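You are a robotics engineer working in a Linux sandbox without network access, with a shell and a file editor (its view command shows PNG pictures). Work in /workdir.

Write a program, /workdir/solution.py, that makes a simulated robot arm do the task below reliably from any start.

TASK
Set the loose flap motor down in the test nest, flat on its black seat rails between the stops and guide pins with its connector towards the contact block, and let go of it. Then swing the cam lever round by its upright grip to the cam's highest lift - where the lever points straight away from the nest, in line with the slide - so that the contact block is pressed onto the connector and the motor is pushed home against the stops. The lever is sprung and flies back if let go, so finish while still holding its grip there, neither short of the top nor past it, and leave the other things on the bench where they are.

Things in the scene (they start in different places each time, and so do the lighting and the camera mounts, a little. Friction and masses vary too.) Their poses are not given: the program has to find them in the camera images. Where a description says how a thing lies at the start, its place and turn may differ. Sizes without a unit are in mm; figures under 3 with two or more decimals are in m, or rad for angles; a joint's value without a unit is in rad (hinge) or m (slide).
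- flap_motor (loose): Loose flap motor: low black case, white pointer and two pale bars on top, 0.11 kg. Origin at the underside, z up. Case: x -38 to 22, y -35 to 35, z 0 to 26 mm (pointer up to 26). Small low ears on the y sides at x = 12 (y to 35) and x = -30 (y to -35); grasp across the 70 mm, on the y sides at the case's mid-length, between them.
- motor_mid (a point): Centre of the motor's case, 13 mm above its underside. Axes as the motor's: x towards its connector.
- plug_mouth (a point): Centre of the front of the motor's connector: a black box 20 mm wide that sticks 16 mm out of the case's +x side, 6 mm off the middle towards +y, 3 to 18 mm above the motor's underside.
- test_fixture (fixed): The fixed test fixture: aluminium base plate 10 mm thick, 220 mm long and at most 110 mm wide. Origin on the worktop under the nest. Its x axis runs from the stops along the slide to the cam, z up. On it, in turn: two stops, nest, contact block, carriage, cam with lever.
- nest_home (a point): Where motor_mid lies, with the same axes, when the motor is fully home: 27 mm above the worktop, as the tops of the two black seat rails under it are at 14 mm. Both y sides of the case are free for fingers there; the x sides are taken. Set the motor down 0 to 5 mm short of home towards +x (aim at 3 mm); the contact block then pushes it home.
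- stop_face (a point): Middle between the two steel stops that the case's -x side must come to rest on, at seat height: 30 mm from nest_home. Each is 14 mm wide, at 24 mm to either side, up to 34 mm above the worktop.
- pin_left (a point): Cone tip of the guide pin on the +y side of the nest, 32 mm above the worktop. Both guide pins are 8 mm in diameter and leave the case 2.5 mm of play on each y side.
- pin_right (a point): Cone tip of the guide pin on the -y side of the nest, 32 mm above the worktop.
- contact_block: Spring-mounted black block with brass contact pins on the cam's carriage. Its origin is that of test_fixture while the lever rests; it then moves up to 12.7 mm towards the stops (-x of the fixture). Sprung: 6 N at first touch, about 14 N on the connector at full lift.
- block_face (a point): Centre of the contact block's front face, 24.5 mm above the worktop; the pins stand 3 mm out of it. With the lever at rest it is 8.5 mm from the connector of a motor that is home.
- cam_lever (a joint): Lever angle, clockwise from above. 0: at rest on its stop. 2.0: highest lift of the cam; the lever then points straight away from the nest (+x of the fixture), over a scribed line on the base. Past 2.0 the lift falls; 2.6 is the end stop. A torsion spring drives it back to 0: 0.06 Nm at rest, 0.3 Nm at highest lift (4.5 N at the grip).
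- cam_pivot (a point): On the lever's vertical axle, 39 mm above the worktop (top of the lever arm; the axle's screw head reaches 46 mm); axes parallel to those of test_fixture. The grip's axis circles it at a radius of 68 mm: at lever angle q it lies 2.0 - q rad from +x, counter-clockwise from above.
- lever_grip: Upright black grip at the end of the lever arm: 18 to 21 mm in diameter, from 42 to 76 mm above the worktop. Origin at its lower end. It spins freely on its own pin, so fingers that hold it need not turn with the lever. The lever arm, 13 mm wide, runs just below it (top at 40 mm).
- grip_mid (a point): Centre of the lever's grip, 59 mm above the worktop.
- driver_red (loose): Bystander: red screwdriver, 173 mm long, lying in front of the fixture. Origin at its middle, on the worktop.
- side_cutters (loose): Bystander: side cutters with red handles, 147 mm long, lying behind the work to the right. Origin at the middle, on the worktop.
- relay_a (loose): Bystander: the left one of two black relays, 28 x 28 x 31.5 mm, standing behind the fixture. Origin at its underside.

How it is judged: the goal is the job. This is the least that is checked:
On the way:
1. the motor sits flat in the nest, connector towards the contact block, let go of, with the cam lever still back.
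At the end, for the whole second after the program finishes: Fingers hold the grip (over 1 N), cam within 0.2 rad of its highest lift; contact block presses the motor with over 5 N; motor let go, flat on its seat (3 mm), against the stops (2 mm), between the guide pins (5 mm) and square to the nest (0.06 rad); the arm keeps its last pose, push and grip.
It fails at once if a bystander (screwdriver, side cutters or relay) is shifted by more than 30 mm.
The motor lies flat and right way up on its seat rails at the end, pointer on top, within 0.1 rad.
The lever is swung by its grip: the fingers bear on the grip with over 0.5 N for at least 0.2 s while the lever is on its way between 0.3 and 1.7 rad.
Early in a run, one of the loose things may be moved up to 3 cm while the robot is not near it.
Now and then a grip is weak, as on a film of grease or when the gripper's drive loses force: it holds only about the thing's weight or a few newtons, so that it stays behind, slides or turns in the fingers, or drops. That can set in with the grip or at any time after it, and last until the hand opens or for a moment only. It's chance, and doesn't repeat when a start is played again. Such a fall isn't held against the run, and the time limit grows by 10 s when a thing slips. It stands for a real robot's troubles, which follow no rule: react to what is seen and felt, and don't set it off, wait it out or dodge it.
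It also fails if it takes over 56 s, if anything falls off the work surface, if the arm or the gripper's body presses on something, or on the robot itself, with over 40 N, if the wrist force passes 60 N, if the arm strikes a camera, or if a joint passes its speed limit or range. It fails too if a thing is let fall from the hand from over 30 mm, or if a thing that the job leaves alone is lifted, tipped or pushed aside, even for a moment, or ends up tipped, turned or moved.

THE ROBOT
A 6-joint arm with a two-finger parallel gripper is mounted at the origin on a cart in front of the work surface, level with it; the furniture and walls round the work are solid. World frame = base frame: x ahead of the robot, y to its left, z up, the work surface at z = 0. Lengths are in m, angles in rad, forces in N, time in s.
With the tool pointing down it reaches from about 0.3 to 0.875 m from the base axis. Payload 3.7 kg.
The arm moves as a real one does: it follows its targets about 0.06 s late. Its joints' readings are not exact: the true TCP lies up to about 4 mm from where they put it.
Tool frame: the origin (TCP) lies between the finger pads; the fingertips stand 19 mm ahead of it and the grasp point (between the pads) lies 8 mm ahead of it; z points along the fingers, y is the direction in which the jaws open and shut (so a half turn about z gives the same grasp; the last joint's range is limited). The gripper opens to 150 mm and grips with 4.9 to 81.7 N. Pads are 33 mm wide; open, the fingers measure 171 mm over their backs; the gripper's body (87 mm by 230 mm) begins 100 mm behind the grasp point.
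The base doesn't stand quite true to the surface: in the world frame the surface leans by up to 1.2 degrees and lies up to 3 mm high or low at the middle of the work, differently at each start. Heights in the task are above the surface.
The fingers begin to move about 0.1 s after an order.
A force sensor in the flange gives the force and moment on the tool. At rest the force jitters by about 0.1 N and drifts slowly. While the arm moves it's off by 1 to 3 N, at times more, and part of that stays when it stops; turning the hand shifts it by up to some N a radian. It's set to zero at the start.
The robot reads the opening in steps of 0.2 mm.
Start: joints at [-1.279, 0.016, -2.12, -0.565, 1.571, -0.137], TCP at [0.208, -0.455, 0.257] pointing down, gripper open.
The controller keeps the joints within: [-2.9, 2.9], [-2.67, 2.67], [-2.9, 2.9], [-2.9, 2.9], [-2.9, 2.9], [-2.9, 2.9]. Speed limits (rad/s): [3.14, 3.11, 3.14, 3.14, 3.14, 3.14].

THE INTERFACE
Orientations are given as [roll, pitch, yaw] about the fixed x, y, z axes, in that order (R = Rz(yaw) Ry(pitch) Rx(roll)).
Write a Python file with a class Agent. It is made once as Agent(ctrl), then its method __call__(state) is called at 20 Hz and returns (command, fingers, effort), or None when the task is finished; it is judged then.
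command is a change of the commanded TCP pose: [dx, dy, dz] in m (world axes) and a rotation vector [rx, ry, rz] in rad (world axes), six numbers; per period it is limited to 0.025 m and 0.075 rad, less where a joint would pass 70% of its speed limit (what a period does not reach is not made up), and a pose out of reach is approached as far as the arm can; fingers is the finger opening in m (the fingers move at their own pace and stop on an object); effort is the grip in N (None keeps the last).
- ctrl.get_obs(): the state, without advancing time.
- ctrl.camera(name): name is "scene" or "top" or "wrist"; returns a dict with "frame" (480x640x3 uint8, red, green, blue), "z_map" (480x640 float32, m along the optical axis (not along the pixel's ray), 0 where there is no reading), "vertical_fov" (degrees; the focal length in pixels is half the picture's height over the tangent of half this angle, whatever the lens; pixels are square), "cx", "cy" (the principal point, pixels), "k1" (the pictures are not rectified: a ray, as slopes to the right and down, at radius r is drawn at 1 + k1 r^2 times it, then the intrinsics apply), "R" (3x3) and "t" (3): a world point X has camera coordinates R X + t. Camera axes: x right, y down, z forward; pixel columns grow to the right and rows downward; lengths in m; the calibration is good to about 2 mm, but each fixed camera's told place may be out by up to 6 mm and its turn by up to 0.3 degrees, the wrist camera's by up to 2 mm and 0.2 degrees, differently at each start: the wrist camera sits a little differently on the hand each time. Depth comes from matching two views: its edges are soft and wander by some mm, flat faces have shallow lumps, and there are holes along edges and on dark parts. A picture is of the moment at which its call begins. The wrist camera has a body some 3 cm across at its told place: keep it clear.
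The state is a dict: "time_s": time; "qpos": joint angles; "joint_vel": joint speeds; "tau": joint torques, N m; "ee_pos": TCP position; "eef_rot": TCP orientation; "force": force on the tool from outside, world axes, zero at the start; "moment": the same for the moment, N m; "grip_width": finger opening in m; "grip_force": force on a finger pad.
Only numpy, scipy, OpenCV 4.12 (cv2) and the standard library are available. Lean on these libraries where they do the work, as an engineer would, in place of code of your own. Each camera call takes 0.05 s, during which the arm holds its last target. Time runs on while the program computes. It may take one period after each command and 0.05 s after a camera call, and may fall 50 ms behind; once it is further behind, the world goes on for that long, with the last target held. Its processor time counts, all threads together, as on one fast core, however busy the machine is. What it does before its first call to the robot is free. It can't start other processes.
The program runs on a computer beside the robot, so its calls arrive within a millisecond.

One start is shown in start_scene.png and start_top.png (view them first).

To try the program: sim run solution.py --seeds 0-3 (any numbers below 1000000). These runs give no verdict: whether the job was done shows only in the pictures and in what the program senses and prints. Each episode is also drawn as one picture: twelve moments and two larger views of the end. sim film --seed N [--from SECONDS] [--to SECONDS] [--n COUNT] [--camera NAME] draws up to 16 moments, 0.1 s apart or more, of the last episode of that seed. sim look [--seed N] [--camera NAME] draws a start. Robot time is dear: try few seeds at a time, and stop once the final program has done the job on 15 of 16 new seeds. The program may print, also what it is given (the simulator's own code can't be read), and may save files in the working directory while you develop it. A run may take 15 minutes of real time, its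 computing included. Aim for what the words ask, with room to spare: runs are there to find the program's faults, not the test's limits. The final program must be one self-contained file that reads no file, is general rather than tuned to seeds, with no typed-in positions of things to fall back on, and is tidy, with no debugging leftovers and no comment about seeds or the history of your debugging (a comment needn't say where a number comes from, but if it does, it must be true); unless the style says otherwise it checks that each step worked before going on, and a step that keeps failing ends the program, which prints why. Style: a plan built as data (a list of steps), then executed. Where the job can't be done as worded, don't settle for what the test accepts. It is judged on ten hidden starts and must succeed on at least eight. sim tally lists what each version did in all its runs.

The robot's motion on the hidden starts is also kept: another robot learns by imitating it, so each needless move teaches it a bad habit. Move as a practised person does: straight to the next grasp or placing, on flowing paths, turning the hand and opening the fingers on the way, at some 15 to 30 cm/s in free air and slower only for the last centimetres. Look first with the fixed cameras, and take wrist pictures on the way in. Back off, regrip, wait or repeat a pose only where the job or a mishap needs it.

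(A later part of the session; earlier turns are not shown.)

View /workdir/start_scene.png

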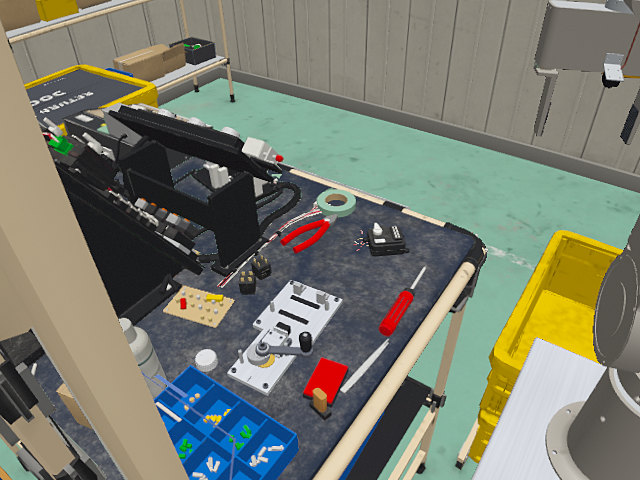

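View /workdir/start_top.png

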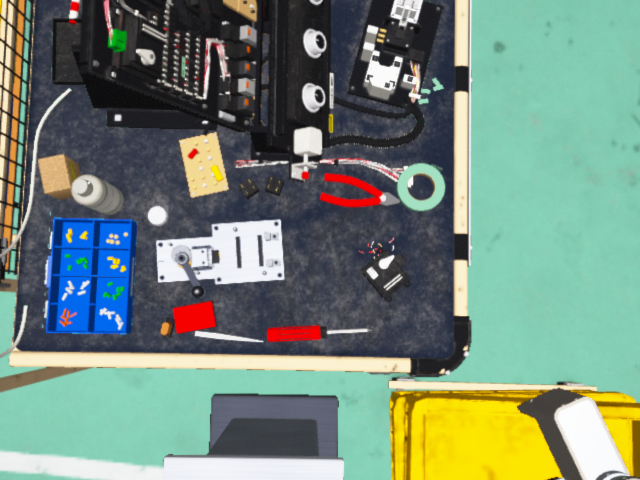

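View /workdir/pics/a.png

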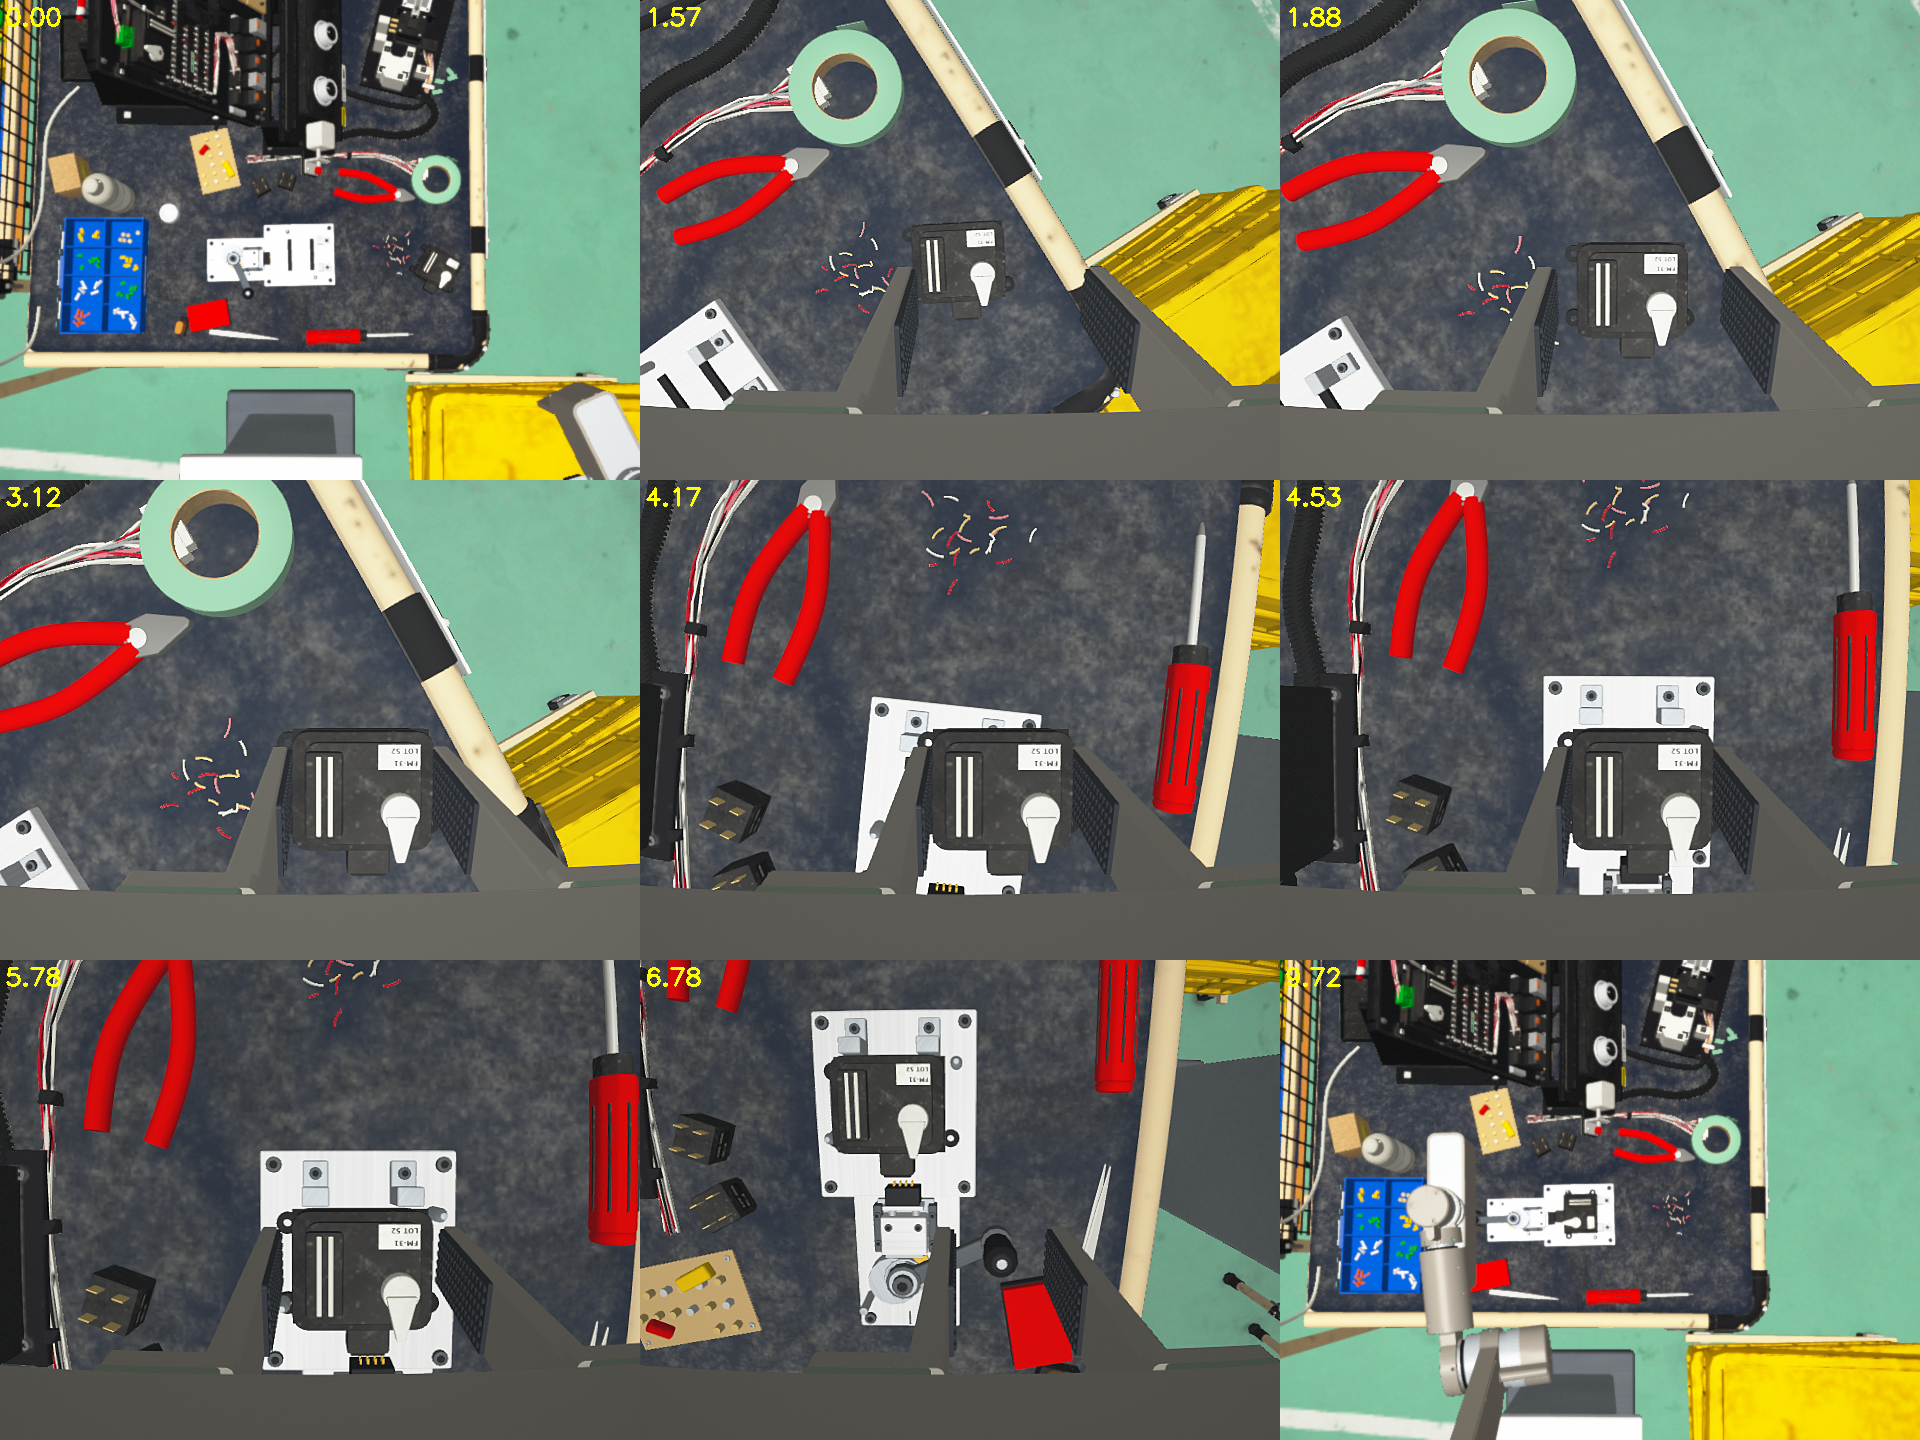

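```bash
cd /workdir; cat > cal.py <<'E'
import pickle,sys
from solution import *
np.set_printoptions(suppress=True,linewidth=200,precision=2)
sc=np.array([1e3]*3+[57.3]*3)
for tag in sys.argv[1:]:
  log,shots,F=pickle.load(open(f'data/r{tag}.pkl','rb'))
  for t,c,s in shots[-3:]:
    p=Picture(s); f,fs=fit(p,FIXTURE,F,.002); m0=f@pose(.002,0,.014)
    if c=='top': f,fs=fit(p,FIXTURE,f,.001); m0=f@pose(0,0,.014)
    m,ms=fit(p,MOTOR,m0,.1); m2,ms2=fit(p,MOTOR,m0,.0002)
    print(c,round(fs,2),round(ms,2),vector(inv(f)@m)*sc,vector(inv(f)@m2)*sc)
    if c=='top': continue
    m2=f@pose(*vector(inv(f)@m2)[:2],.014,vector(inv(f)@m2)[3])
    h=[]
    for fa in [(-21, 21, -6, 3, 30.7, 3), (-22, -8, 6, 24, 30.8, 3), (-16, 16, -22, -16, 35.3, 4),(-16,16,-22,-21,36,1),(5, 17, 14, 20, 38.8, 3),(3,7,13,21,38,1),(13,22,15,19,39.5,1), (34, 42, 1, 9, 20, 4)]:
        q,v=p.surface(apply(m2,grid(*fa).reshape(-1,3)*MM)); h.append(np.median(apply(inv(m2),q[v])[:,2])*1e3)
    print('   heights',np.array(h))
    pts,out,fo=match_edges(p,MOTOR,m2,.002,.0006); P=apply(inv(m2),pts)*1e3;O=out@m2[:3,:3]
    r=[]
    for nm,mk in dict(label=(P[:,1]>0)&(P[:,0]<-8),bar1=(P[:,1]<0)&(P[:,1]>-19),bar2=P[:,1]<-19,ptr=(P[:,1]>0)&(P[:,0]>-8)).items():
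        mk=mk&np.isfinite(fo); r+= [nm,np.linalg.lstsq(np.c_[O[mk,:2],np.ones(mk.sum())],fo[mk]*1e3,rcond=None)[0]]
    print('   edges',*r)
E
python3 cal.py 5631308 5633110
```

```text
wrist 0.95 0.94 [ 1.97 -1.17 13.98 -0.01 -0.01 -0.98] [ 1.98 -0.57 13.95  0.16 -0.   -0.  ]
   heights [30.51 30.92 35.82 36.7  39.12 38.26 39.47 19.86]
   edges label [ 0.11 -0.04 -0.24] bar1 [ 0.21  0.02 -0.28] bar2 [ 0.19  0.06 -0.28] ptr [-0.38 -0.24 -0.09]
wrist 1.0 0.99 [ 2.14 -1.06 13.92  0.12 -0.56 -0.45] [ 1.82 -0.81 13.88  0.13 -0.   -0.  ]
   heights [30.54 30.56 35.8  36.56 38.7  38.1  39.44 19.81]
   edges label [ 0.13  0.08 -0.2 ] bar1 [ 0.16  0.01 -0.29] bar2 [ 0.17 -0.01 -0.3 ] ptr [-0.44  0.02 -0.14]
top 0.79 0.99 [ 0.42 -1.03 13.05  0.02  0.13 -0.08] [ 0.49 -0.97 13.15  0.02 -0.   -0.  ]
wrist 0.92 0.91 [ 1.9  -1.08 14.    0.1   0.38 -1.03] [ 2.12 -0.45 13.96  0.28  0.   -0.  ]
   heights [30.55 30.83 35.81 36.49 39.05 38.04 39.44 19.94]
   edges label [ 0.11 -0.06 -0.23] bar1 [ 0.14  0.05 -0.27] bar2 [ 0.12  0.03 -0.28] ptr [-0.73 -0.34 -0.04]
wrist 1.0 0.99 [ 1.92 -0.94 14.09  0.16 -0.49 -0.59] [ 1.65 -0.6  14.03  0.17 -0.   -0.  ]
   heights [30.66 30.75 36.29 36.76 38.81 37.99 39.76 20.15]
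   edges label [ 0.21  0.05 -0.28] bar1 [ 0.26 -0.   -0.31] bar2 [ 0.24 -0.03 -0.32] ptr [-0.42 -0.05 -0.19]
top 0.96 0.99 [ 0.02 -1.89 13.2  -0.14  0.33 -1.71] [ 0.24 -0.83 13.24  0.04  0.   -0.  ]
```

```bash
cd /workdir; python3 - <<'E'
s=open('solution.py').read()
def rep(a,b):
    global s
    assert s.count(a)==1,a
    s=s.replace(a,b)
def between(a,b,new):
    global s
    i=s.index(a); j=s.index(b,i) if b else len(s)
    s=s[:i]+new+s[j:]
between("MOTOR = Model(","FIXTURE = Model(",'''MOTOR = Model(
    bright=[(rectangle(-24.0, -11.7, 6.9, 27.1), 30.8),                    # label
            (rectangle(-18.9, 19.2, -17.35, -14.95), 36.5),                # bars
            (rectangle(-18.9, 19.2, -22.85, -20.45), 36.5),
            (np.vstack([arc(8.2, 17, 8.9, 45, 315, 13), [[31.2, 14.9], [31.2, 19.1]]]), 38.6)],  # pointer
    dark=[],
    faces=[(-21, 21, -6, 3, 30.6, 3), (-22, -8, 6, 24, 30.8, 3), (-16, 16, -22, -16, 36, 4),
           (5, 17, 14, 20, 38.9, 3), (34, 42, 1, 9, 20, 4)],
    ground=rectangle(-34, 34, -38, 38), level=35, cell=2.5, reach=6)

''')
rep("LID_HEIGHT = 31 * MM\n","")
rep("MOTOR_EFFORT = 35.0\nLIFT = 48 * MM\nHOVER = 34 * MM\n","MOTOR_EFFORT = 30.0\nHOVER = 34 * MM                     # of the carried motor over its seat: clears the stops and pins\nCLEAR_TIP_HEIGHT = 68 * MM          # fingertips over the worktop at which they clear the seated motor\n")
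rep("LEVER_EFFORT = 25.0","LEVER_EFFORT = 18.0\nARM_YIELD = 0.02                    # lever angle lost as the arm gives under the spring")
rep("OVER_GRIP = 44 * MM","OVER_GRIP = 44 * MM                 # of the approach over the grasp")
rep("SWING_SPEED = 0.09","SWING_SPEED = 0.10")
rep("MAX_TRIES = 4\n","MAX_TRIES = 4\n\nGOOD_FIT = 0.6                      # share of a model's edge points that a sighting must match\nSURE_FIT = 0.75\n")
rep("GOOD_FIT = 0.6\n\n\n","")
rep("if best[1] > 0.75:","if best[1] > SURE_FIT:")
between("def lever_hand(","def path_to_motor",'''def lever_direction(angle):
    return np.array([np.cos(FULL_LIFT - angle), np.sin(FULL_LIFT - angle)])


def lever_hand(fixture, route, angle):
    """The hand vector that holds the grip at a lever angle, the jaws across the slide."""
    x, y = PIVOT + LEVER_RADIUS * lever_direction(angle)
    return vector(fixture @ pose(x, y, LEVER_TIP_HEIGHT + TIP, route.turn), route.nest_yaw)


''')
rep('''    lifted, hover = raised(start, max(LIFT, end[2] + HOVER - start[2])), raised(end, HOVER)
''','''    hover = raised(end, HOVER)
    sag = 45 * MM * np.hypot(*(pose(*start) @ inv(grasp))[:2, 2])  # of a tilted motor's low edge
    lifted = raised(start, max(hover[2] - start[2], 20 * MM) + sag)
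''')
rep('''def choose_route(start, last_joint, motor, fixture, obstacles):''','''def path_away(start, height, obstacles, onward=()):
    """Straight up out of the parts, then on up to a height, towards the robot if need be."""
    clear = raised(start, max(CLEAR_TIP_HEIGHT + TIP - start[2], MM))
    paths = [blend([(start, 0), (clear, 10 * MM), (clear + [-swerve, 0, 0, 0, 0, 0], 30 * MM),
                    (clear + [-swerve, 0, max(height - clear[2], MM), 0, 0, 0], 60 * MM),
                    *((v, 0) for v in onward)]) for swerve in np.array([0, 25, 50, 75]) * MM]
    return max(paths, key=lambda path: min(clearance(path, obstacles), CLEARANCE))


def choose_route(start, last_joint, motor, fixture, obstacles, turns=(0.0, np.pi)):''')
rep("for turn in (0, np.pi) for rest","for turn in turns for rest")
rep("for tip in TIP_HEIGHT + np.array([0, 3, 6, 9]) * MM","for tip in TIP_HEIGHT + np.array([0, 3, 6, 9]) * MM")
rep('''    if (x_range[0] < x < x_range[1] and abs(y) < 3.5 * MM and abs(z - SEAT_HEIGHT) < 2.5 * MM
            and abs(yaw) < 0.06 and np.hypot(pitch, roll) < 0.07):''','''    if (x_range[0] < x < x_range[1] and abs(y) < 4 * MM and abs(z - SEAT_HEIGHT) < 2.5 * MM
            and abs(yaw) < 0.06 and np.hypot(pitch, roll) < 0.06):''')
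between("class Agent:",None,'''class Agent:
    """Steps and moves are generators that yield one command per period."""

    def __init__(self, ctrl):
        self.ctrl = ctrl
        self.state = ctrl.get_obs()
        self.home = self.target = vector(self.hand())
        self.opening, self.effort = self.state["grip_width"], MOTOR_EFFORT
        self.mount = None                                 # the wrist camera in the hand frame
        self.fixture = self.motor = self.obstacles = None
        self.route = None
        self.grasp = None                                 # the hand in the motor's frame
        self.picked_at = None                             # hand vector at which the motor was taken
        self.jaw_offset = 0.0                             # of the hand from what the camera shows centred in it
        self.free_force = None                            # force reading before the grip was taken
        self.program = self.execute(PLAN)

    def __call__(self, state):
        self.state = state
        return next(self.program, None)

    def execute(self, plan):
        actions = [step.action for step in plan]
        failures, index = Counter(), 0
        while index < len(plan):
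            step = plan[index]
            try:
                yield from step.action(self)
                index += 1
                continue
            except StepFailed as why:
                print(f"{self.state['time_s']:.1f} s: could not {step.name}: {why}")
            failures[index] += 1
            if failures[index] == MAX_TRIES:
                print(f"Giving up after {MAX_TRIES} tries.")
                return
            try:
                index = actions.index((yield from step.recover(self)))
            except StepFailed as why:
                print(f"Giving up, as the recovery failed too: {why}")
                return
        print(f"{self.state['time_s']:.1f} s: done, holding the lever at full lift.")

    # ---- moving

    def hand(self):
        T = np.eye(4)
        T[:3, :3] = Rotation.from_euler("xyz", self.state["eef_rot"]).as_matrix() @ TOOL_FLIP
        T[:3, 3] = self.state["ee_pos"]
        return T

    def force(self):
        return np.array(self.state["force"])

    def command(self, target):
        """The order that takes the commanded pose to a hand vector, or as near as one period allows."""
        turn = Rotation.from_euler("ZYX", target[3:]) * Rotation.from_euler("ZYX", self.target[3:]).inv()
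        change = np.r_[target[:3] - self.target[:3], turn.as_rotvec()]
        excess = max(np.linalg.norm(change[:3]) / 0.022, np.linalg.norm(change[3:]) / 0.074)
        if excess > 1.001:
            return self.command(self.target + (target - self.target) / excess)
        self.target = target
        return change, self.opening, self.effort

    def pause(self, seconds):
        for _ in range(round(seconds / PERIOD)):
            yield self.command(self.target)

    def stop_pushing(self):
        yield self.command(vector(self.hand(), self.target[3]))

    def follow(self, make_path, looks=(), watch=None, speed=SPEED, landing_speed=0.04):
        """Move along make_path().

        looks: (distance left, function) pairs; each function is called once on the way, and the
        path then eases over to what make_path() gives by then. watch(distance left) is called each
        period and may end the move by returning True. A bump fails the step.
        """
        wanted = eased = path = make_path()
        times, left = timetable(path, speed, landing_speed), distance_left(path)
        looks, clock, usual_force = list(looks), 0.0, self.force()
        look_due = False
        while True:
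            pace = 1.0
            if look_due:
                looks.pop(0)[1]()
                wanted, pace = make_path(), 1.3
            eased = eased + 0.5 * (wanted - eased)
            path = path + 0.5 * (eased - path)
            pending = np.linalg.norm(wanted[-1, :3] - path[-1, :3])
            look_due = bool(looks) and np.interp(clock + PERIOD, times, left) <= looks[0][0]
            if look_due:
                pace = 1.4  # the steps on either side of a picture make up for the halt it causes
            pace *= np.clip(2 - pending / (0.1 * np.interp(clock, times, left) + MM), 0.3, 1)
            clock += PERIOD * pace
            row = np.interp(clock, times, np.arange(len(times)))
            i = min(int(row), len(path) - 2)
            goal = path[i] + (row - i) * (path[i + 1] - path[i])
            yield self.command(goal)
            if watch and watch(np.interp(clock, times, left)):
                return
            if np.linalg.norm(self.force() - usual_force) > BUMP_FORCE:
                yield from self.stop_pushing()
                raise StepFailed("the hand met something")
            usual_force += 0.06 * (self.force() - usual_force)
            if clock >= times[-1] and pending < 0.2 * MM and not looks and self.target is goal:
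                return

    def move_away(self, height, onward=()):
        path = path_away(self.target, height, self.obstacles, onward)
        yield from self.follow(lambda: path, landing_speed=0.1)

    def close_fingers(self, effort):
        self.opening, self.effort = 0.0, effort
        yield from self.pause(0.15)
        for _ in range(30):
            before = self.state["grip_width"]
            yield from self.pause(PERIOD)
            if abs(self.state["grip_width"] - before) < 0.3 * MM or self.state["grip_force"] > 0.8 * effort:
                return

    def open_fingers(self, opening):
        self.opening = opening
        enough = min(self.state["grip_width"] + 5 * MM, opening - MM)
        for _ in range(30):
            yield from self.pause(PERIOD)
            if self.state["grip_width"] > enough:
                return
        raise StepFailed("the fingers do not open")

    def holds_motor(self):
        return self.opening == 0 and abs(self.state["grip_width"] - CASE_WIDTH) < 3 * MM

    def holds_grip(self):
        return self.opening == 0 and 16 * MM < self.state["grip_width"] < 24 * MM

    # ---- seeing

    def look(self, camera="wrist"):
        return Picture(self.ctrl.camera(camera))

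    def see_fixture(self, picture):
        T, score = fit(picture, FIXTURE, self.fixture, 0.002)
        if score > GOOD_FIT:
            self.fixture = T
        return score > GOOD_FIT

    def see_motor(self, picture, expected, around=0.08):
        T, score = fit(picture, MOTOR, expected, 0.1)
        if score < SURE_FIT:
            level = pose(*expected[:3, 3] - [0, 0, 8 * MM])
            T, score = max((T, score), search(picture, MOTOR, level, (around, around), 0.1),
                           key=lambda result: result[1])
        if score > GOOD_FIT:
            self.motor = T
        return score > GOOD_FIT

    def see_motor_in_hand(self, picture):
        hand = picture.pose @ inv(self.mount)
        require(self.see_motor(picture, hand @ inv(self.grasp)), "the motor is not to be seen in the hand")
        self.grasp = inv(self.motor) @ hand

    def plan_route(self, start, last_joint, **options):
        self.route = choose_route(start, last_joint, self.motor, self.fixture, self.obstacles, **options)
        self.grasp = grasp_pose(self.route)

    def lever_fixture(self):
        """The fixture, shifted by the wrist camera's sideways error as the held motor showed it."""
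        return self.fixture @ pose(y=self.jaw_offset)

    # ---- steps

    def survey(self):
        self.mount = inv(self.hand()) @ self.look().pose
        picture = self.look("top")
        cloud = picture.cloud()
        worktop, half_size = worktop_frame(cloud)
        self.fixture, score = search(picture, FIXTURE, worktop, half_size, 0.001)
        require(score > GOOD_FIT, "the fixture is not to be seen")
        self.motor, score = search(picture, MOTOR, worktop, half_size, 0.03)
        require(score > GOOD_FIT, "the motor is not to be seen")
        not_the_hand = np.linalg.norm(cloud[:, :2] - self.target[:2], axis=1) > 0.2
        self.obstacles = tall_things(cloud[not_the_hand], worktop)
        self.plan_route(self.target, self.state["qpos"][5])
        yield from ()

    def reach_motor(self):
        start, last_joint, planned_for = self.target, self.state["qpos"][5], self.motor
        self.opening = MOTOR_OPENING

        def glance():
            nonlocal planned_for
            picture = self.look()
            if not self.see_motor(picture, self.motor):
                return False
            shift = vector(inv(planned_for) @ self.motor)
            if np.linalg.norm(shift[:3]) > 15 * MM or abs(shift[3]) > 0.1:
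                planned_for = self.motor
                pick = vector(self.motor @ self.grasp, self.route.pick_yaw)
                if clearance(path_to_nest(pick, self.fixture, self.grasp, self.route), self.obstacles) < 4 * MM:
                    self.plan_route(start, last_joint, turns=(self.route.turn,))
            self.opening, tip_height = finger_room(picture, self.motor, self.route)
            self.grasp = grasp_pose(self.route, tip_height)
            return True

        yield from self.follow(lambda: path_to_motor(start, self.motor, self.grasp, self.route),
                               [(0.13, glance), (0.055, lambda: require(glance(), "the motor is not in view"))])

    def grasp_motor(self):
        self.picked_at = self.target
        yield from self.close_fingers(MOTOR_EFFORT)
        require(self.holds_motor(), f"the fingers stopped at {self.state['grip_width'] / MM:.1f} mm")

    def seat_motor(self):
        """Carry the motor to the nest and lower it until it bears on the rails."""
        start, planned, free_forces = self.target, self.grasp, deque([self.force()[2]], 3)

        def check_hold():
            picture = self.look()
            self.see_motor_in_hand(picture)
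            slip = np.abs(vector(self.grasp @ inv(planned)))
            require(slip[0] < 4 * MM and slip[2] < 7 * MM and slip[3:].max() < 0.1,
                    "the motor has slipped in the fingers")
            self.jaw_offset = self.grasp[1, 3]
            return picture

        def last_look():
            require(self.see_fixture(check_hold()), "the nest is not to be seen")

        def bearing(remaining):
            require(self.holds_motor(), "the motor has left the fingers")
            if remaining > 20 * MM:
                free_forces.append(self.force()[2])
                return False
            return self.force()[2] - np.mean(free_forces) > (2.5 if remaining < 2 * MM else 7)

        def make_path():
            return path_to_nest(start, self.fixture, self.grasp, self.route)

        looks = [(distance_left(make_path())[0] - 22 * MM, check_hold),
                 (85 * MM, lambda: self.see_fixture(check_hold())), (33 * MM, last_look)]
        yield from self.follow(make_path, looks, bearing, landing_speed=0.015)
        for _ in range(5):
            if bearing(0.0):
                break
            yield self.command(raised(self.target, -0.4 * MM))
        height = (inv(self.fixture) @ self.hand() @ inv(self.grasp))[2, 3] - SEAT_HEIGHT
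        if height > 4 * MM:
            yield from self.stop_pushing()
            raise StepFailed(f"it came to bear {height / MM:.1f} mm above the seat")

    def release_motor(self):
        yield from self.open_fingers(MOTOR_OPENING)
        picture = self.look()
        require(self.see_motor(picture, seat_pose(self.fixture)), "the motor is not to be seen in the nest")
        self.see_fixture(picture)
        fault = seating_fault(self.motor, self.fixture, SET_DOWN_RANGE)
        require(not fault, fault)

    def reach_grip(self):
        start = self.target

        def narrow_when_clear(_):
            if (inv(self.fixture) @ self.hand())[2, 3] - TIP > 60 * MM:
                self.opening = LEVER_OPENING

        yield from self.follow(lambda: path_to_lever(start, self.lever_fixture(), self.route),
                               [(60 * MM, lambda: self.see_fixture(self.look()))], narrow_when_clear)

    def grasp_grip(self):
        self.free_force = self.force()
        yield from self.close_fingers(LEVER_EFFORT)
        require(self.holds_grip(), f"the fingers stopped at {self.state['grip_width'] / MM:.1f} mm")

    def swing(self, start, stop):
        """Take the grip round the pivot, giving way to forces along the lever and along the axle."""
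        fixture = self.lever_fixture()
        angles = np.linspace(start, stop, 60)
        path = np.array([lever_hand(fixture, self.route, angle) for angle in angles])
        times = timetable(path, SWING_SPEED, 0.04)
        give = (self.target - path[0])[:3] @ fixture[:3, :3]
        for clock in np.arange(PERIOD, times[-1] + 3 * PERIOD, PERIOD):
            angle = np.interp(clock, times, angles)
            cos, sin = lever_direction(angle)
            load = (self.force() - self.free_force) @ fixture[:3, :3]
            require(np.linalg.norm(load) < 38, "the lever jams")
            for axis, gain in (([cos, sin, 0], 0.05 * MM), ([0, 0, 1], 0.01 * MM)):
                push = load @ axis
                give += np.multiply(axis, np.clip(gain * (push - np.clip(push, -2.5, 2.5)), -MM, MM))
            give -= 0.15 * give[1] * cos * np.array([-sin, cos, 0])  # lest giving way shift the final angle
            yield self.command(lever_hand(fixture @ pose(*give), self.route, angle))
            require(self.holds_grip(), "the grip has slipped from the fingers")

    def swing_lever(self):
        yield from self.swing(0.0, FULL_LIFT + ARM_YIELD)

    def lever_angle(self):
        """The angle of a lever whose grip is between the fingers."""
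        x, y = (inv(self.lever_fixture()) @ self.hand())[:2, 3] - PIVOT
        return FULL_LIFT - np.arctan2(y, x)

    def check_motor_home(self):
        picture = self.look("top")
        fixture, fixture_score = fit(picture, FIXTURE, self.fixture, 0.001)
        motor, motor_score = fit(picture, MOTOR, fixture @ pose(z=SEAT_HEIGHT), 0.002)
        require(min(fixture_score, motor_score) > GOOD_FIT, "the motor is not to be seen in the nest")
        fault = seating_fault(motor, fixture, HOME_RANGE)
        require(not fault, fault)
        yield from ()

    def check_lever_held(self):
        yield from self.pause(PERIOD)
        require(self.holds_grip(), "the grip has slipped from the fingers")
        require(self.state["grip_force"] > LEVER_EFFORT / 3, "the fingers have gone slack")
        require(abs(self.lever_angle() - FULL_LIFT) < 0.1, f"the lever is at {self.lever_angle():.2f} rad")

    # ---- recoveries: each returns the step to go on with

    def survey_again(self):
        yield from self.pause(0.2)
        return Agent.survey

    def start_over(self):
        yield from self.move_away(0.14, [self.home])
        yield from self.pause(0.3)
        return Agent.survey

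    def put_motor_back(self):
        """Lower a badly held motor onto the place it came from; whatever happens, the hand opens next."""
        end = self.picked_at
        height = self.target[2] - end[2]
        corners = [(self.target, 0), (end, 0)]
        if np.linalg.norm(self.target[:2] - end[:2]) > 15 * MM:
            height = HOVER + SEAT_HEIGHT + 8 * MM
            lifted = raised(self.target, max(end[2] + height - self.target[2], MM))
            above = raised(end, height)
            ways = [[corners[0], (lifted, 8 * MM), ((lifted + above) / 2 - [swerve, 0, 0, 0, 0, 0], 80 * MM),
                     (above, 12 * MM), corners[1]] for swerve in np.array([0, 35, 70]) * MM]
            corners = max(ways, key=lambda way: min(clearance(blend(way), self.obstacles), CLEARANCE))
        free_forces = deque([self.force()[2]], 3)

        def down(remaining):
            if remaining > 28 * MM:
                free_forces.append(self.force()[2])
            return not self.holds_motor() or self.force()[2] - np.mean(free_forces) > 6

        with suppress(StepFailed):
            yield from self.follow(lambda: blend(corners), watch=down, landing_speed=0.015)
        yield from self.stop_pushing()

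    def retake_motor(self):
        if self.holds_motor():
            yield from self.put_motor_back()
        yield from self.open_fingers(MOTOR_OPENING)
        yield from self.move_away(CLEAR_TIP_HEIGHT + TIP + 10 * MM)
        yield from self.pause(0.1)
        picture = self.look()
        if not self.see_motor(picture, pose(*self.target[:2], self.fixture[2, 3] + 8 * MM), around=0.16):
            return (yield from self.start_over())
        if self.see_fixture(picture) and not seating_fault(self.motor, self.fixture, SET_DOWN_RANGE):
            return Agent.reach_grip
        self.plan_route(self.target, self.state["qpos"][5])
        return Agent.reach_motor

    def let_go_of_lever(self):
        if self.holds_grip() and self.lever_angle() > 0.15:
            with suppress(StepFailed):
                yield from self.swing(self.lever_angle(), 0.03)
        yield from self.open_fingers(LEVER_OPENING)

    def retake_grip(self):
        yield from self.let_go_of_lever()
        return Agent.reach_grip

    def reseat_motor(self):
        yield from self.let_go_of_lever()
        yield from self.follow(lambda start=self.target: blend([(start, 0), (raised(start, OVER_GRIP), 0)]))
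        return (yield from self.start_over())

    def renew_hold(self):
        """At full lift the spring keeps the grip on one pad, so the fingers can close afresh there."""
        if self.holds_grip() and abs(self.lever_angle() - FULL_LIFT) < 0.1:
            yield from self.open_fingers(self.state["grip_width"] + 12 * MM)
            yield from self.pause(0.1)
            yield from self.close_fingers(LEVER_EFFORT)
            if self.holds_grip() and self.state["grip_force"] > LEVER_EFFORT / 3:
                return Agent.check_motor_home
        return (yield from self.retake_grip())


Step = namedtuple("Step", "name action recover")

PLAN = [
    Step("find the motor and the fixture", Agent.survey, Agent.survey_again),
    Step("reach the motor", Agent.reach_motor, Agent.retake_motor),
    Step("grasp the motor", Agent.grasp_motor, Agent.retake_motor),
    Step("set the motor in the nest", Agent.seat_motor, Agent.retake_motor),
    Step("leave the motor seated", Agent.release_motor, Agent.retake_motor),
    Step("reach the lever's grip", Agent.reach_grip, Agent.retake_grip),
    Step("grasp the lever's grip", Agent.grasp_grip, Agent.retake_grip),
    Step("swing the lever to full lift", Agent.swing_lever, Agent.retake_grip),
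    Step("see the motor pushed home", Agent.check_motor_home, Agent.reseat_motor),
    Step("keep the lever held", Agent.check_lever_held, Agent.renew_hold),
]
''')
rep("from collections import Counter, namedtuple\n","from collections import Counter, deque, namedtuple\nfrom contextlib import suppress\n")
rep("GRASP_X = ","SET_DOWN_RANGE = (-1.5 * MM, 6 * MM)  # accepted along x from home, before and after the push\nHOME_RANGE = (-2 * MM, 2 * MM)\nGRASP_X = ")
rep("def finger_room(cloud, motor, route):","def finger_room(picture, motor, route):")
rep("    cloud = cloud[np.linalg.norm(cloud - motor[:3, 3], axis=1) < 0.08]\n","    seen, valid = picture.surface(apply(motor, grid(-0.04, 0.04, -0.07, 0.07, 15 * MM, 1.5 * MM)))\n    cloud = seen[valid]\n")
rep("        height = self.target[2] - end[2]\n        corners","        corners")
open('solution.py','w').write(s)
E
cat >> hooks.py <<'E'
_sf=seating_fault
def seating_fault(m,f,r):
    print('   seat',_f(inv(f)@m)); return _sf(m,f,r)
_fr=finger_room
def finger_room(*a):
    r=_fr(*a)
    if r!=(MOTOR_OPENING,TIP_HEIGHT): print('   fingers',r)
    return r
E
python3 cal.py 5631308 5633110 | grep -v '^  '; ./mk.sh; sim run dev.py --seeds 2-7
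```

```text
wrist 0.95 0.96 [ 1.98 -0.68 13.98  0.01 -0.12 -0.18] [ 1.91 -0.57 13.97  0.04 -0.   -0.  ]
wrist 1.0 0.99 [ 1.9  -0.68 13.82  0.   -0.29  0.11] [ 1.73 -0.75 13.83 -0.05 -0.    0.  ]
top 0.79 0.99 [ 0.31 -0.58 13.21  0.01  0.12  0.55] [ 0.38 -0.92 13.21 -0.01 -0.    0.  ]
wrist 0.92 0.93 [ 2.02 -0.48 13.98  0.17 -0.01 -0.06] [ 2.02 -0.44 13.98  0.17 -0.   -0.  ]
wrist 1.0 0.99 [ 1.8  -0.46 13.99  0.09 -0.29  0.11] [ 1.63 -0.52 14.    0.04 -0.    0.  ]
top 0.96 0.99 [-0.33 -1.94 13.07 -0.22  0.75 -1.81] [ 0.13 -0.82 12.96 -0.    0.   -0.  ]
seed 2: ran (10.22 s, 0.12 s of it while the program computed)
  peaks (forces smoothed over 0.04 s; joint_speed as a share of its limit): {'wrist_N': 14.57, 'joint_speed': 0.27}
  printed:
       route [180. -12. -88. -94.] (0.5, 0.0) fix 496.6 -78.6 -1.1 86.0 -1.0 -0.3 mot 440.4 -280.7 -3.9 91.8 0.2 -0.6 grasp -5.8 0.0 30.0 -180.0 12.0 0.0
      0.00 > reach_motor
       1.42 mot 449.6 -271.8 -2.4 91.2 -1.0 0.4 True | rel 
       1.72 mot 449.5 -272.0 -2.2 91.2 -0.9 -0.6 True | rel 
       fingers (0.08, np.float64(0.008))
      2.37 > grasp_motor
      2.57 > seat_motor
       2.82 mot 446.7 -270.0 11.9 91.2 -0.9 -0.3 True | rel 
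            grasp -6.3 -0.8 29.9 180.0 12.2 -0.0
       3.57 mot 483.1 -130.7 47.8 87.4 -0.8 -0.2 True | rel 
            grasp -6.3 -0.9 30.0 -180.0 12.3 0.1
       3.57 fix 491.7 -80.3 0.4 85.6 -0.9 -0.3 True
       3.92 mot 492.2 -82.8 48.2 85.8 -0.8 -0.6 True | rel 
            grasp -6.3 -0.8 29.9 180.0 12.3 0.0
       3.92 fix 491.5 -80.9 0.4 85.7 -0.7 -0.4 True
      4.97 > release_motor
       5.17 mot 491.8 -78.6 14.5 85.7 -0.8 -0.2 True | rel 2.5 -0.2 14.1 -0.0 -0.1 0.2
       5.17 fix 491.4 -81.4 0.4 85.7 -0.7 -0.3 True
       seat 3.0 -0.3 14.1 0.0 -0.1 0.1
      5.17 > reach_grip
       6.07 fix 490.8 -80.5 0.1 85.7 -0.9 -0.2 True
      6.77 > grasp_grip
      7.07 > swing_lever
       seat -0.0 -0.5 13.7 0.1 -0.0 -0.0
      8.82 > check_lever_held
    8.9 s: done, holding the lever at full lift.
      8.92 > end
      log 5859405
seed 3: ran (10.45 s, 0.2 s of it while the program computed)
  peaks (forces smoothed over 0.04 s; joint_speed as a share of its limit): {'wrist_N': 9.11, 'joint_speed': 0.45}
  printed:
       route [180. -25. -43. -88.] (0.5, 0.0) fix 516.2 -83.0 -4.4 91.8 -0.1 -1.2 mot 525.9 -281.3 -5.0 136.6 -0.2 -0.6 grasp -7.6 0.0 32.2 -180.0 25.0 0.0
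      0.00 > reach_motor
       1.75 mot 526.1 -278.6 -1.4 135.9 0.6 -1.4 True | rel 
       2.05 mot 526.0 -278.8 -1.5 136.0 0.9 -1.1 True | rel 
       fingers (0.08, np.float64(0.008))
      2.70 > grasp_motor
      2.90 > seat_motor
       3.15 mot 523.6 -278.0 12.1 136.1 0.9 -1.1 True | rel 
            grasp -8.2 -0.5 32.9 179.8 25.3 -0.1
       3.85 mot 519.3 -144.9 44.4 105.8 2.0 -1.1 True | rel 
            grasp -8.3 -0.5 33.9 179.9 26.9 -0.1
       3.85 fix 516.7 -81.1 -0.6 91.1 -0.3 -1.3 True
       4.20 mot 517.1 -86.6 47.7 92.9 0.1 -1.6 True | rel 
            grasp -8.3 -0.5 33.8 179.8 26.7 -0.4
       4.20 fix 516.3 -81.1 -0.9 91.4 -0.2 -1.4 True
      5.15 > release_motor
       5.35 mot 516.5 -79.5 13.1 91.5 -0.1 -1.2 True | rel 1.7 -0.6 14.0 0.0 0.1 0.1
       5.35 fix 516.3 -81.3 -0.9 91.4 -0.3 -1.5 True
       seat 1.9 -0.6 14.0 0.1 0.1 0.2
      5.35 > reach_grip
       6.30 fix 516.1 -80.6 -0.6 91.4 -0.2 -1.4 True
      7.00 > grasp_grip
      7.30 > swing_lever
       seat 0.3 -1.1 13.2 0.1 -0.0 0.0
      9.05 > check_lever_held
    9.2 s: done, holding the lever at full lift.
      9.15 > end
      log 5859404
seed 4: ran (10.68 s, 0.23 s of it while the program computed)
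  peaks (forces smoothed over 0.04 s; joint_speed as a share of its limit): {'wrist_N': 17.44, 'joint_speed': 0.45}
  printed:
       route [ 180.   17. -107.  -96.] (0.95, 0.065) fix 526.4 -28.4 -1.2 83.9 0.1 0.7 mot 470.6 -283.4 -1.0 72.8 0.6 0.9 grasp -1.0 0.0 31.0 -180.0 -17.0 0.0
      0.00 > reach_motor
       1.58 mot 474.6 -290.9 5.1 73.1 0.3 1.1 True | rel 
       fingers (0.08, np.float64(0.014))
       1.93 mot 475.4 -291.3 5.0 72.8 0.6 -0.7 True | rel 
       fingers (0.08, np.float64(0.008))
      2.58 > grasp_motor
      2.78 > seat_motor
       3.03 mot 473.2 -290.2 18.6 73.0 0.2 0.5 True | rel 
            grasp -0.9 -0.3 31.3 179.6 -17.3 0.9
       4.08 mot 469.2 -51.1 46.4 82.9 -0.1 0.7 True | rel 
            grasp -1.0 -0.2 31.3 179.7 -17.5 0.7
       4.08 fix 529.8 -35.8 3.7 84.2 0.1 0.6 True
       4.48 mot 527.3 -34.1 51.9 84.1 0.2 0.4 True | rel 
            grasp -0.9 -0.2 31.3 179.6 -17.5 0.8
       4.48 fix 530.5 -35.9 3.4 83.9 0.1 0.5 True
      5.43 > release_motor
       5.63 mot 531.9 -33.7 17.3 83.9 0.4 -0.1 True | rel 2.3 -1.0 13.9 0.0 0.2 -0.5
       5.63 fix 530.5 -35.9 3.4 83.9 0.1 0.4 True
       seat 2.4 -1.0 14.0 -0.0 0.3 -0.5
      5.63 > reach_grip
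       6.53 fix 530.3 -35.3 3.1 84.1 0.2 0.5 True
      7.23 > grasp_grip
      7.53 > swing_lever
       seat 0.3 -1.3 12.9 -0.1 -0.0 0.0
      9.28 > check_lever_held
    9.4 s: done, holding the lever at full lift.
      9.38 > end
      log 5854694
seed 5: ran (25.19 s, 0.14 s of it while the program computed)
  peaks (forces smoothed over 0.04 s; joint_speed as a share of its limit): {'wrist_N': 14.38, 'joint_speed': 0.44}
  printed:
       route [  0. -17. -10.  87.] (0.5, 0.0) fix 510.1 -82.3 -2.7 86.8 -1.1 -0.0 mot 530.6 -237.4 -6.3 -10.3 0.4 1.9 grasp -6.6 0.0 31.0 0.0 -17.0 0.0
      0.00 > reach_motor
       1.74 mot 533.2 -241.8 -1.9 -10.7 -0.1 1.2 True | rel 
       fingers (0.08600000000000001, np.float64(0.017))
       2.04 mot 533.3 -241.3 -1.8 -10.6 -0.2 1.6 True | rel 
      2.69 > grasp_motor
      2.94 > seat_motor
       3.19 mot 532.4 -242.0 12.2 -10.7 0.2 1.5 True | rel 
            grasp -6.5 0.6 31.5 0.0 -17.3 0.2
       4.19 mot 520.1 -141.6 46.7 49.8 -1.1 0.4 True | rel 
            grasp -6.5 0.6 31.4 -0.1 -16.9 0.3
       4.19 fix 512.8 -83.4 0.8 86.7 -0.9 -0.1 True
       4.79 mot 514.4 -86.8 49.0 83.7 -0.6 -0.4 True | rel 
            grasp -6.5 0.6 31.5 -0.1 -17.2 0.4
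       4.79 fix 511.5 -82.4 0.9 86.6 -0.8 -0.1 True
      5.79 > release_motor
       5.99 mot 512.3 -80.3 14.8 86.7 -1.1 0.6 True | rel 2.4 -0.7 13.9 0.0 -0.3 0.6
       5.99 fix 511.4 -82.4 0.8 86.6 -0.9 0.0 True
       seat 2.4 -0.8 14.0 0.0 -0.2 0.5
      5.99 > reach_grip
       6.89 fix 510.9 -82.4 0.1 86.6 -1.0 0.0 True
      7.59 > grasp_grip
      7.89 > swing_lever
       seat 0.3 -1.7 11.4 0.4 -0.0 -0.0
    9.6 s: could not see the motor pushed home: the motor lies at (0.3, -1.7, -2.6) mm from home, turned 0.01 rad and tilted 0.00 rad
      9.64 > check_motor_home
       route [180. -17. -93. -93.] (0.5, 0.0) fix 509.9 -82.6 -1.8 86.8 -1.1 -0.1 mot 512.4 -81.6 9.9 87.4 -2.9 -1.3 grasp -6.6 0.0 31.0 -180.0 17.0 0.0
      15.24 > reach_motor
       17.14 mot 510.8 -86.6 13.4 86.6 -1.1 -0.0 True | rel -3.6 -1.1 15.3 -0.2 0.0 0.0
       17.44 mot 510.7 -86.2 13.4 86.5 -1.2 -0.3 True | rel -3.3 -1.0 15.3 -0.4 -0.1 -0.2
       fingers (0.08, np.float64(0.008))
      18.09 > grasp_motor
      18.29 > seat_motor
       18.54 mot 507.7 -85.3 27.4 86.2 -1.2 0.1 True | rel -2.3 2.0 29.2 -0.7 -0.1 0.2
            grasp -6.9 -1.0 31.1 -179.7 17.1 0.0
       18.64 mot 511.1 -87.1 42.6 86.2 -0.5 -0.7 True | rel 
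            grasp -6.9 -0.9 31.1 -179.8 17.5 -0.2
       18.64 fix 509.4 -86.5 -0.3 86.6 -1.0 -0.1 True
       18.89 mot 509.4 -84.4 48.0 86.5 -1.0 0.1 True | rel 
            grasp -6.8 -0.9 31.0 -179.8 17.2 0.1
       18.89 fix 509.4 -86.5 -0.5 86.6 -1.0 -0.1 True
      19.94 > release_motor
       20.14 mot 510.6 -84.8 13.5 86.6 -0.6 -0.2 True | rel 2.0 -1.2 13.9 -0.1 0.4 -0.1
       20.14 fix 509.5 -86.9 -0.5 86.6 -1.0 -0.2 True
       seat 2.4 -1.0 13.9 -0.0 0.4 -0.0
      20.14 > reach_grip
       21.04 fix 509.0 -86.7 -0.3 86.7 -1.0 -0.1 True
      21.74 > grasp_grip
      22.04 > swing_lever
       seat 0.3 -1.6 11.7 0.3 -0.0 -0.0
      23.79 > check_lever_held
    23.9 s: done, holding the lever at full lift.
      23.89 > end
      log 5881663
seed 6: ran (10.5 s)
  peaks (forces smoothed over 0.04 s; joint_speed as a share of its limit): {'wrist_N': 15.69, 'joint_speed': 0.46}
  printed:
       route [180.   0. -53. -92.] (0.75, 0.065) fix 500.7 -16.4 6.7 88.5 -0.1 0.7 mot 542.9 -186.0 6.5 127.5 -0.0 -2.5 grasp -3.8 0.0 27.0 -180.0 0.0 0.0
      0.00 > reach_motor
       1.75 mot 541.2 -188.7 5.5 127.3 -0.8 0.9 True | rel 
       2.05 mot 541.8 -188.6 5.5 127.3 -0.3 -0.0 True | rel 
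       fingers (0.08, np.float64(0.017))
      2.70 > grasp_motor
      2.90 > seat_motor
       3.15 mot 538.7 -187.9 19.3 127.2 -1.1 -0.0 True | rel 
            grasp -3.7 -0.9 35.8 -179.9 -0.4 -0.2
       3.95 mot 462.0 -57.1 55.2 97.8 0.1 0.6 True | rel 
            grasp -3.7 -0.9 35.7 -180.0 -0.1 -0.2
       3.95 fix 501.6 -17.3 6.7 87.9 -0.2 0.6 True
       4.30 mot 497.6 -20.1 56.4 89.1 -0.0 0.2 True | rel 
            grasp -3.7 -0.9 35.7 180.0 -0.0 -0.2
       4.30 fix 501.6 -17.0 6.4 88.0 -0.1 0.6 True
      5.25 > release_motor
       5.45 mot 503.0 -14.4 20.3 87.9 -0.2 0.1 True | rel 2.7 -1.1 13.9 -0.0 -0.1 -0.4
       5.45 fix 501.7 -17.2 6.4 87.9 -0.3 0.5 True
       seat 2.9 -1.1 13.8 0.0 0.0 -0.4
      5.45 > reach_grip
       6.35 fix 501.4 -16.6 6.3 88.0 -0.2 0.6 True
      7.05 > grasp_grip
      7.35 > swing_lever
       seat 0.4 -1.1 12.8 -0.3 0.0 -0.0
      9.10 > check_lever_held
    9.2 s: done, holding the lever at full lift.
      9.20 > end
      log 5879722
seed 7: ran (10.82 s, 0.22 s of it while the program computed)
  peaks (forces smoothed over 0.04 s; joint_speed as a share of its limit): {'wrist_N': 11.75, 'joint_speed': 0.43}
  printed:
       route [  0. -25.  -1.  89.] (0.5, 0.0) fix 505.7 -68.6 -0.7 89.4 -1.0 -0.6 mot 467.8 -299.2 -4.2 -1.0 1.3 0.7 grasp -7.6 0.0 32.2 0.0 -25.0 0.0
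      0.00 > reach_motor
       1.52 mot 469.2 -299.8 -0.4 -0.8 -0.7 1.0 True | rel 
       fingers (0.08, np.float64(0.011))
       1.87 mot 469.0 -299.9 -0.3 -0.9 -0.5 0.9 True | rel 
       fingers (0.08, np.float64(0.008))
      2.52 > grasp_motor
      2.72 > seat_motor
       2.97 mot 468.9 -299.4 14.0 -0.8 -0.7 1.3 True | rel 
            grasp -7.7 -0.2 32.7 0.0 -24.7 -0.2
       4.07 mot 497.2 -125.2 49.1 66.3 -0.8 -0.4 True | rel 
            grasp -7.7 -0.3 32.6 -0.0 -24.9 -0.1
       4.07 fix 507.4 -69.3 3.6 89.0 -0.7 -0.6 True
       4.52 mot 507.9 -71.5 52.2 87.3 -1.0 -0.7 True | rel 
            grasp -7.7 -0.2 32.7 0.0 -24.6 -0.3
       4.52 fix 507.4 -69.4 3.7 89.0 -0.8 -0.6 True
      5.52 > release_motor
       5.72 mot 508.5 -67.5 17.6 88.9 -0.8 -0.8 True | rel 2.1 -1.2 13.8 -0.1 -0.0 -0.2
       5.72 fix 507.3 -69.2 3.7 89.0 -0.8 -0.7 True
       seat 2.0 -1.3 13.8 -0.1 -0.0 -0.1
      5.72 > reach_grip
       6.67 fix 507.2 -69.0 3.5 89.0 -0.8 -0.6 True
      7.37 > grasp_grip
      7.67 > swing_lever
       seat 0.2 -1.6 14.1 0.3 -0.0 -0.0
      9.42 > check_lever_held
    9.5 s: done, holding the lever at full lift.
      9.52 > end
      log 5882836
seed 2 drawn, picture: /workdir/pics/film_18_2.png
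seed 3 drawn, picture: /workdir/pics/film_18_3.png
seed 4 drawn, picture: /workdir/pics/film_18_4.png
seed 5 drawn, picture: /workdir/pics/film_18_5.png
seed 6 drawn, picture: /workdir/pics/film_18_6.png
seed 7 drawn, picture: /workdir/pics/film_18_7.png
6 run
```

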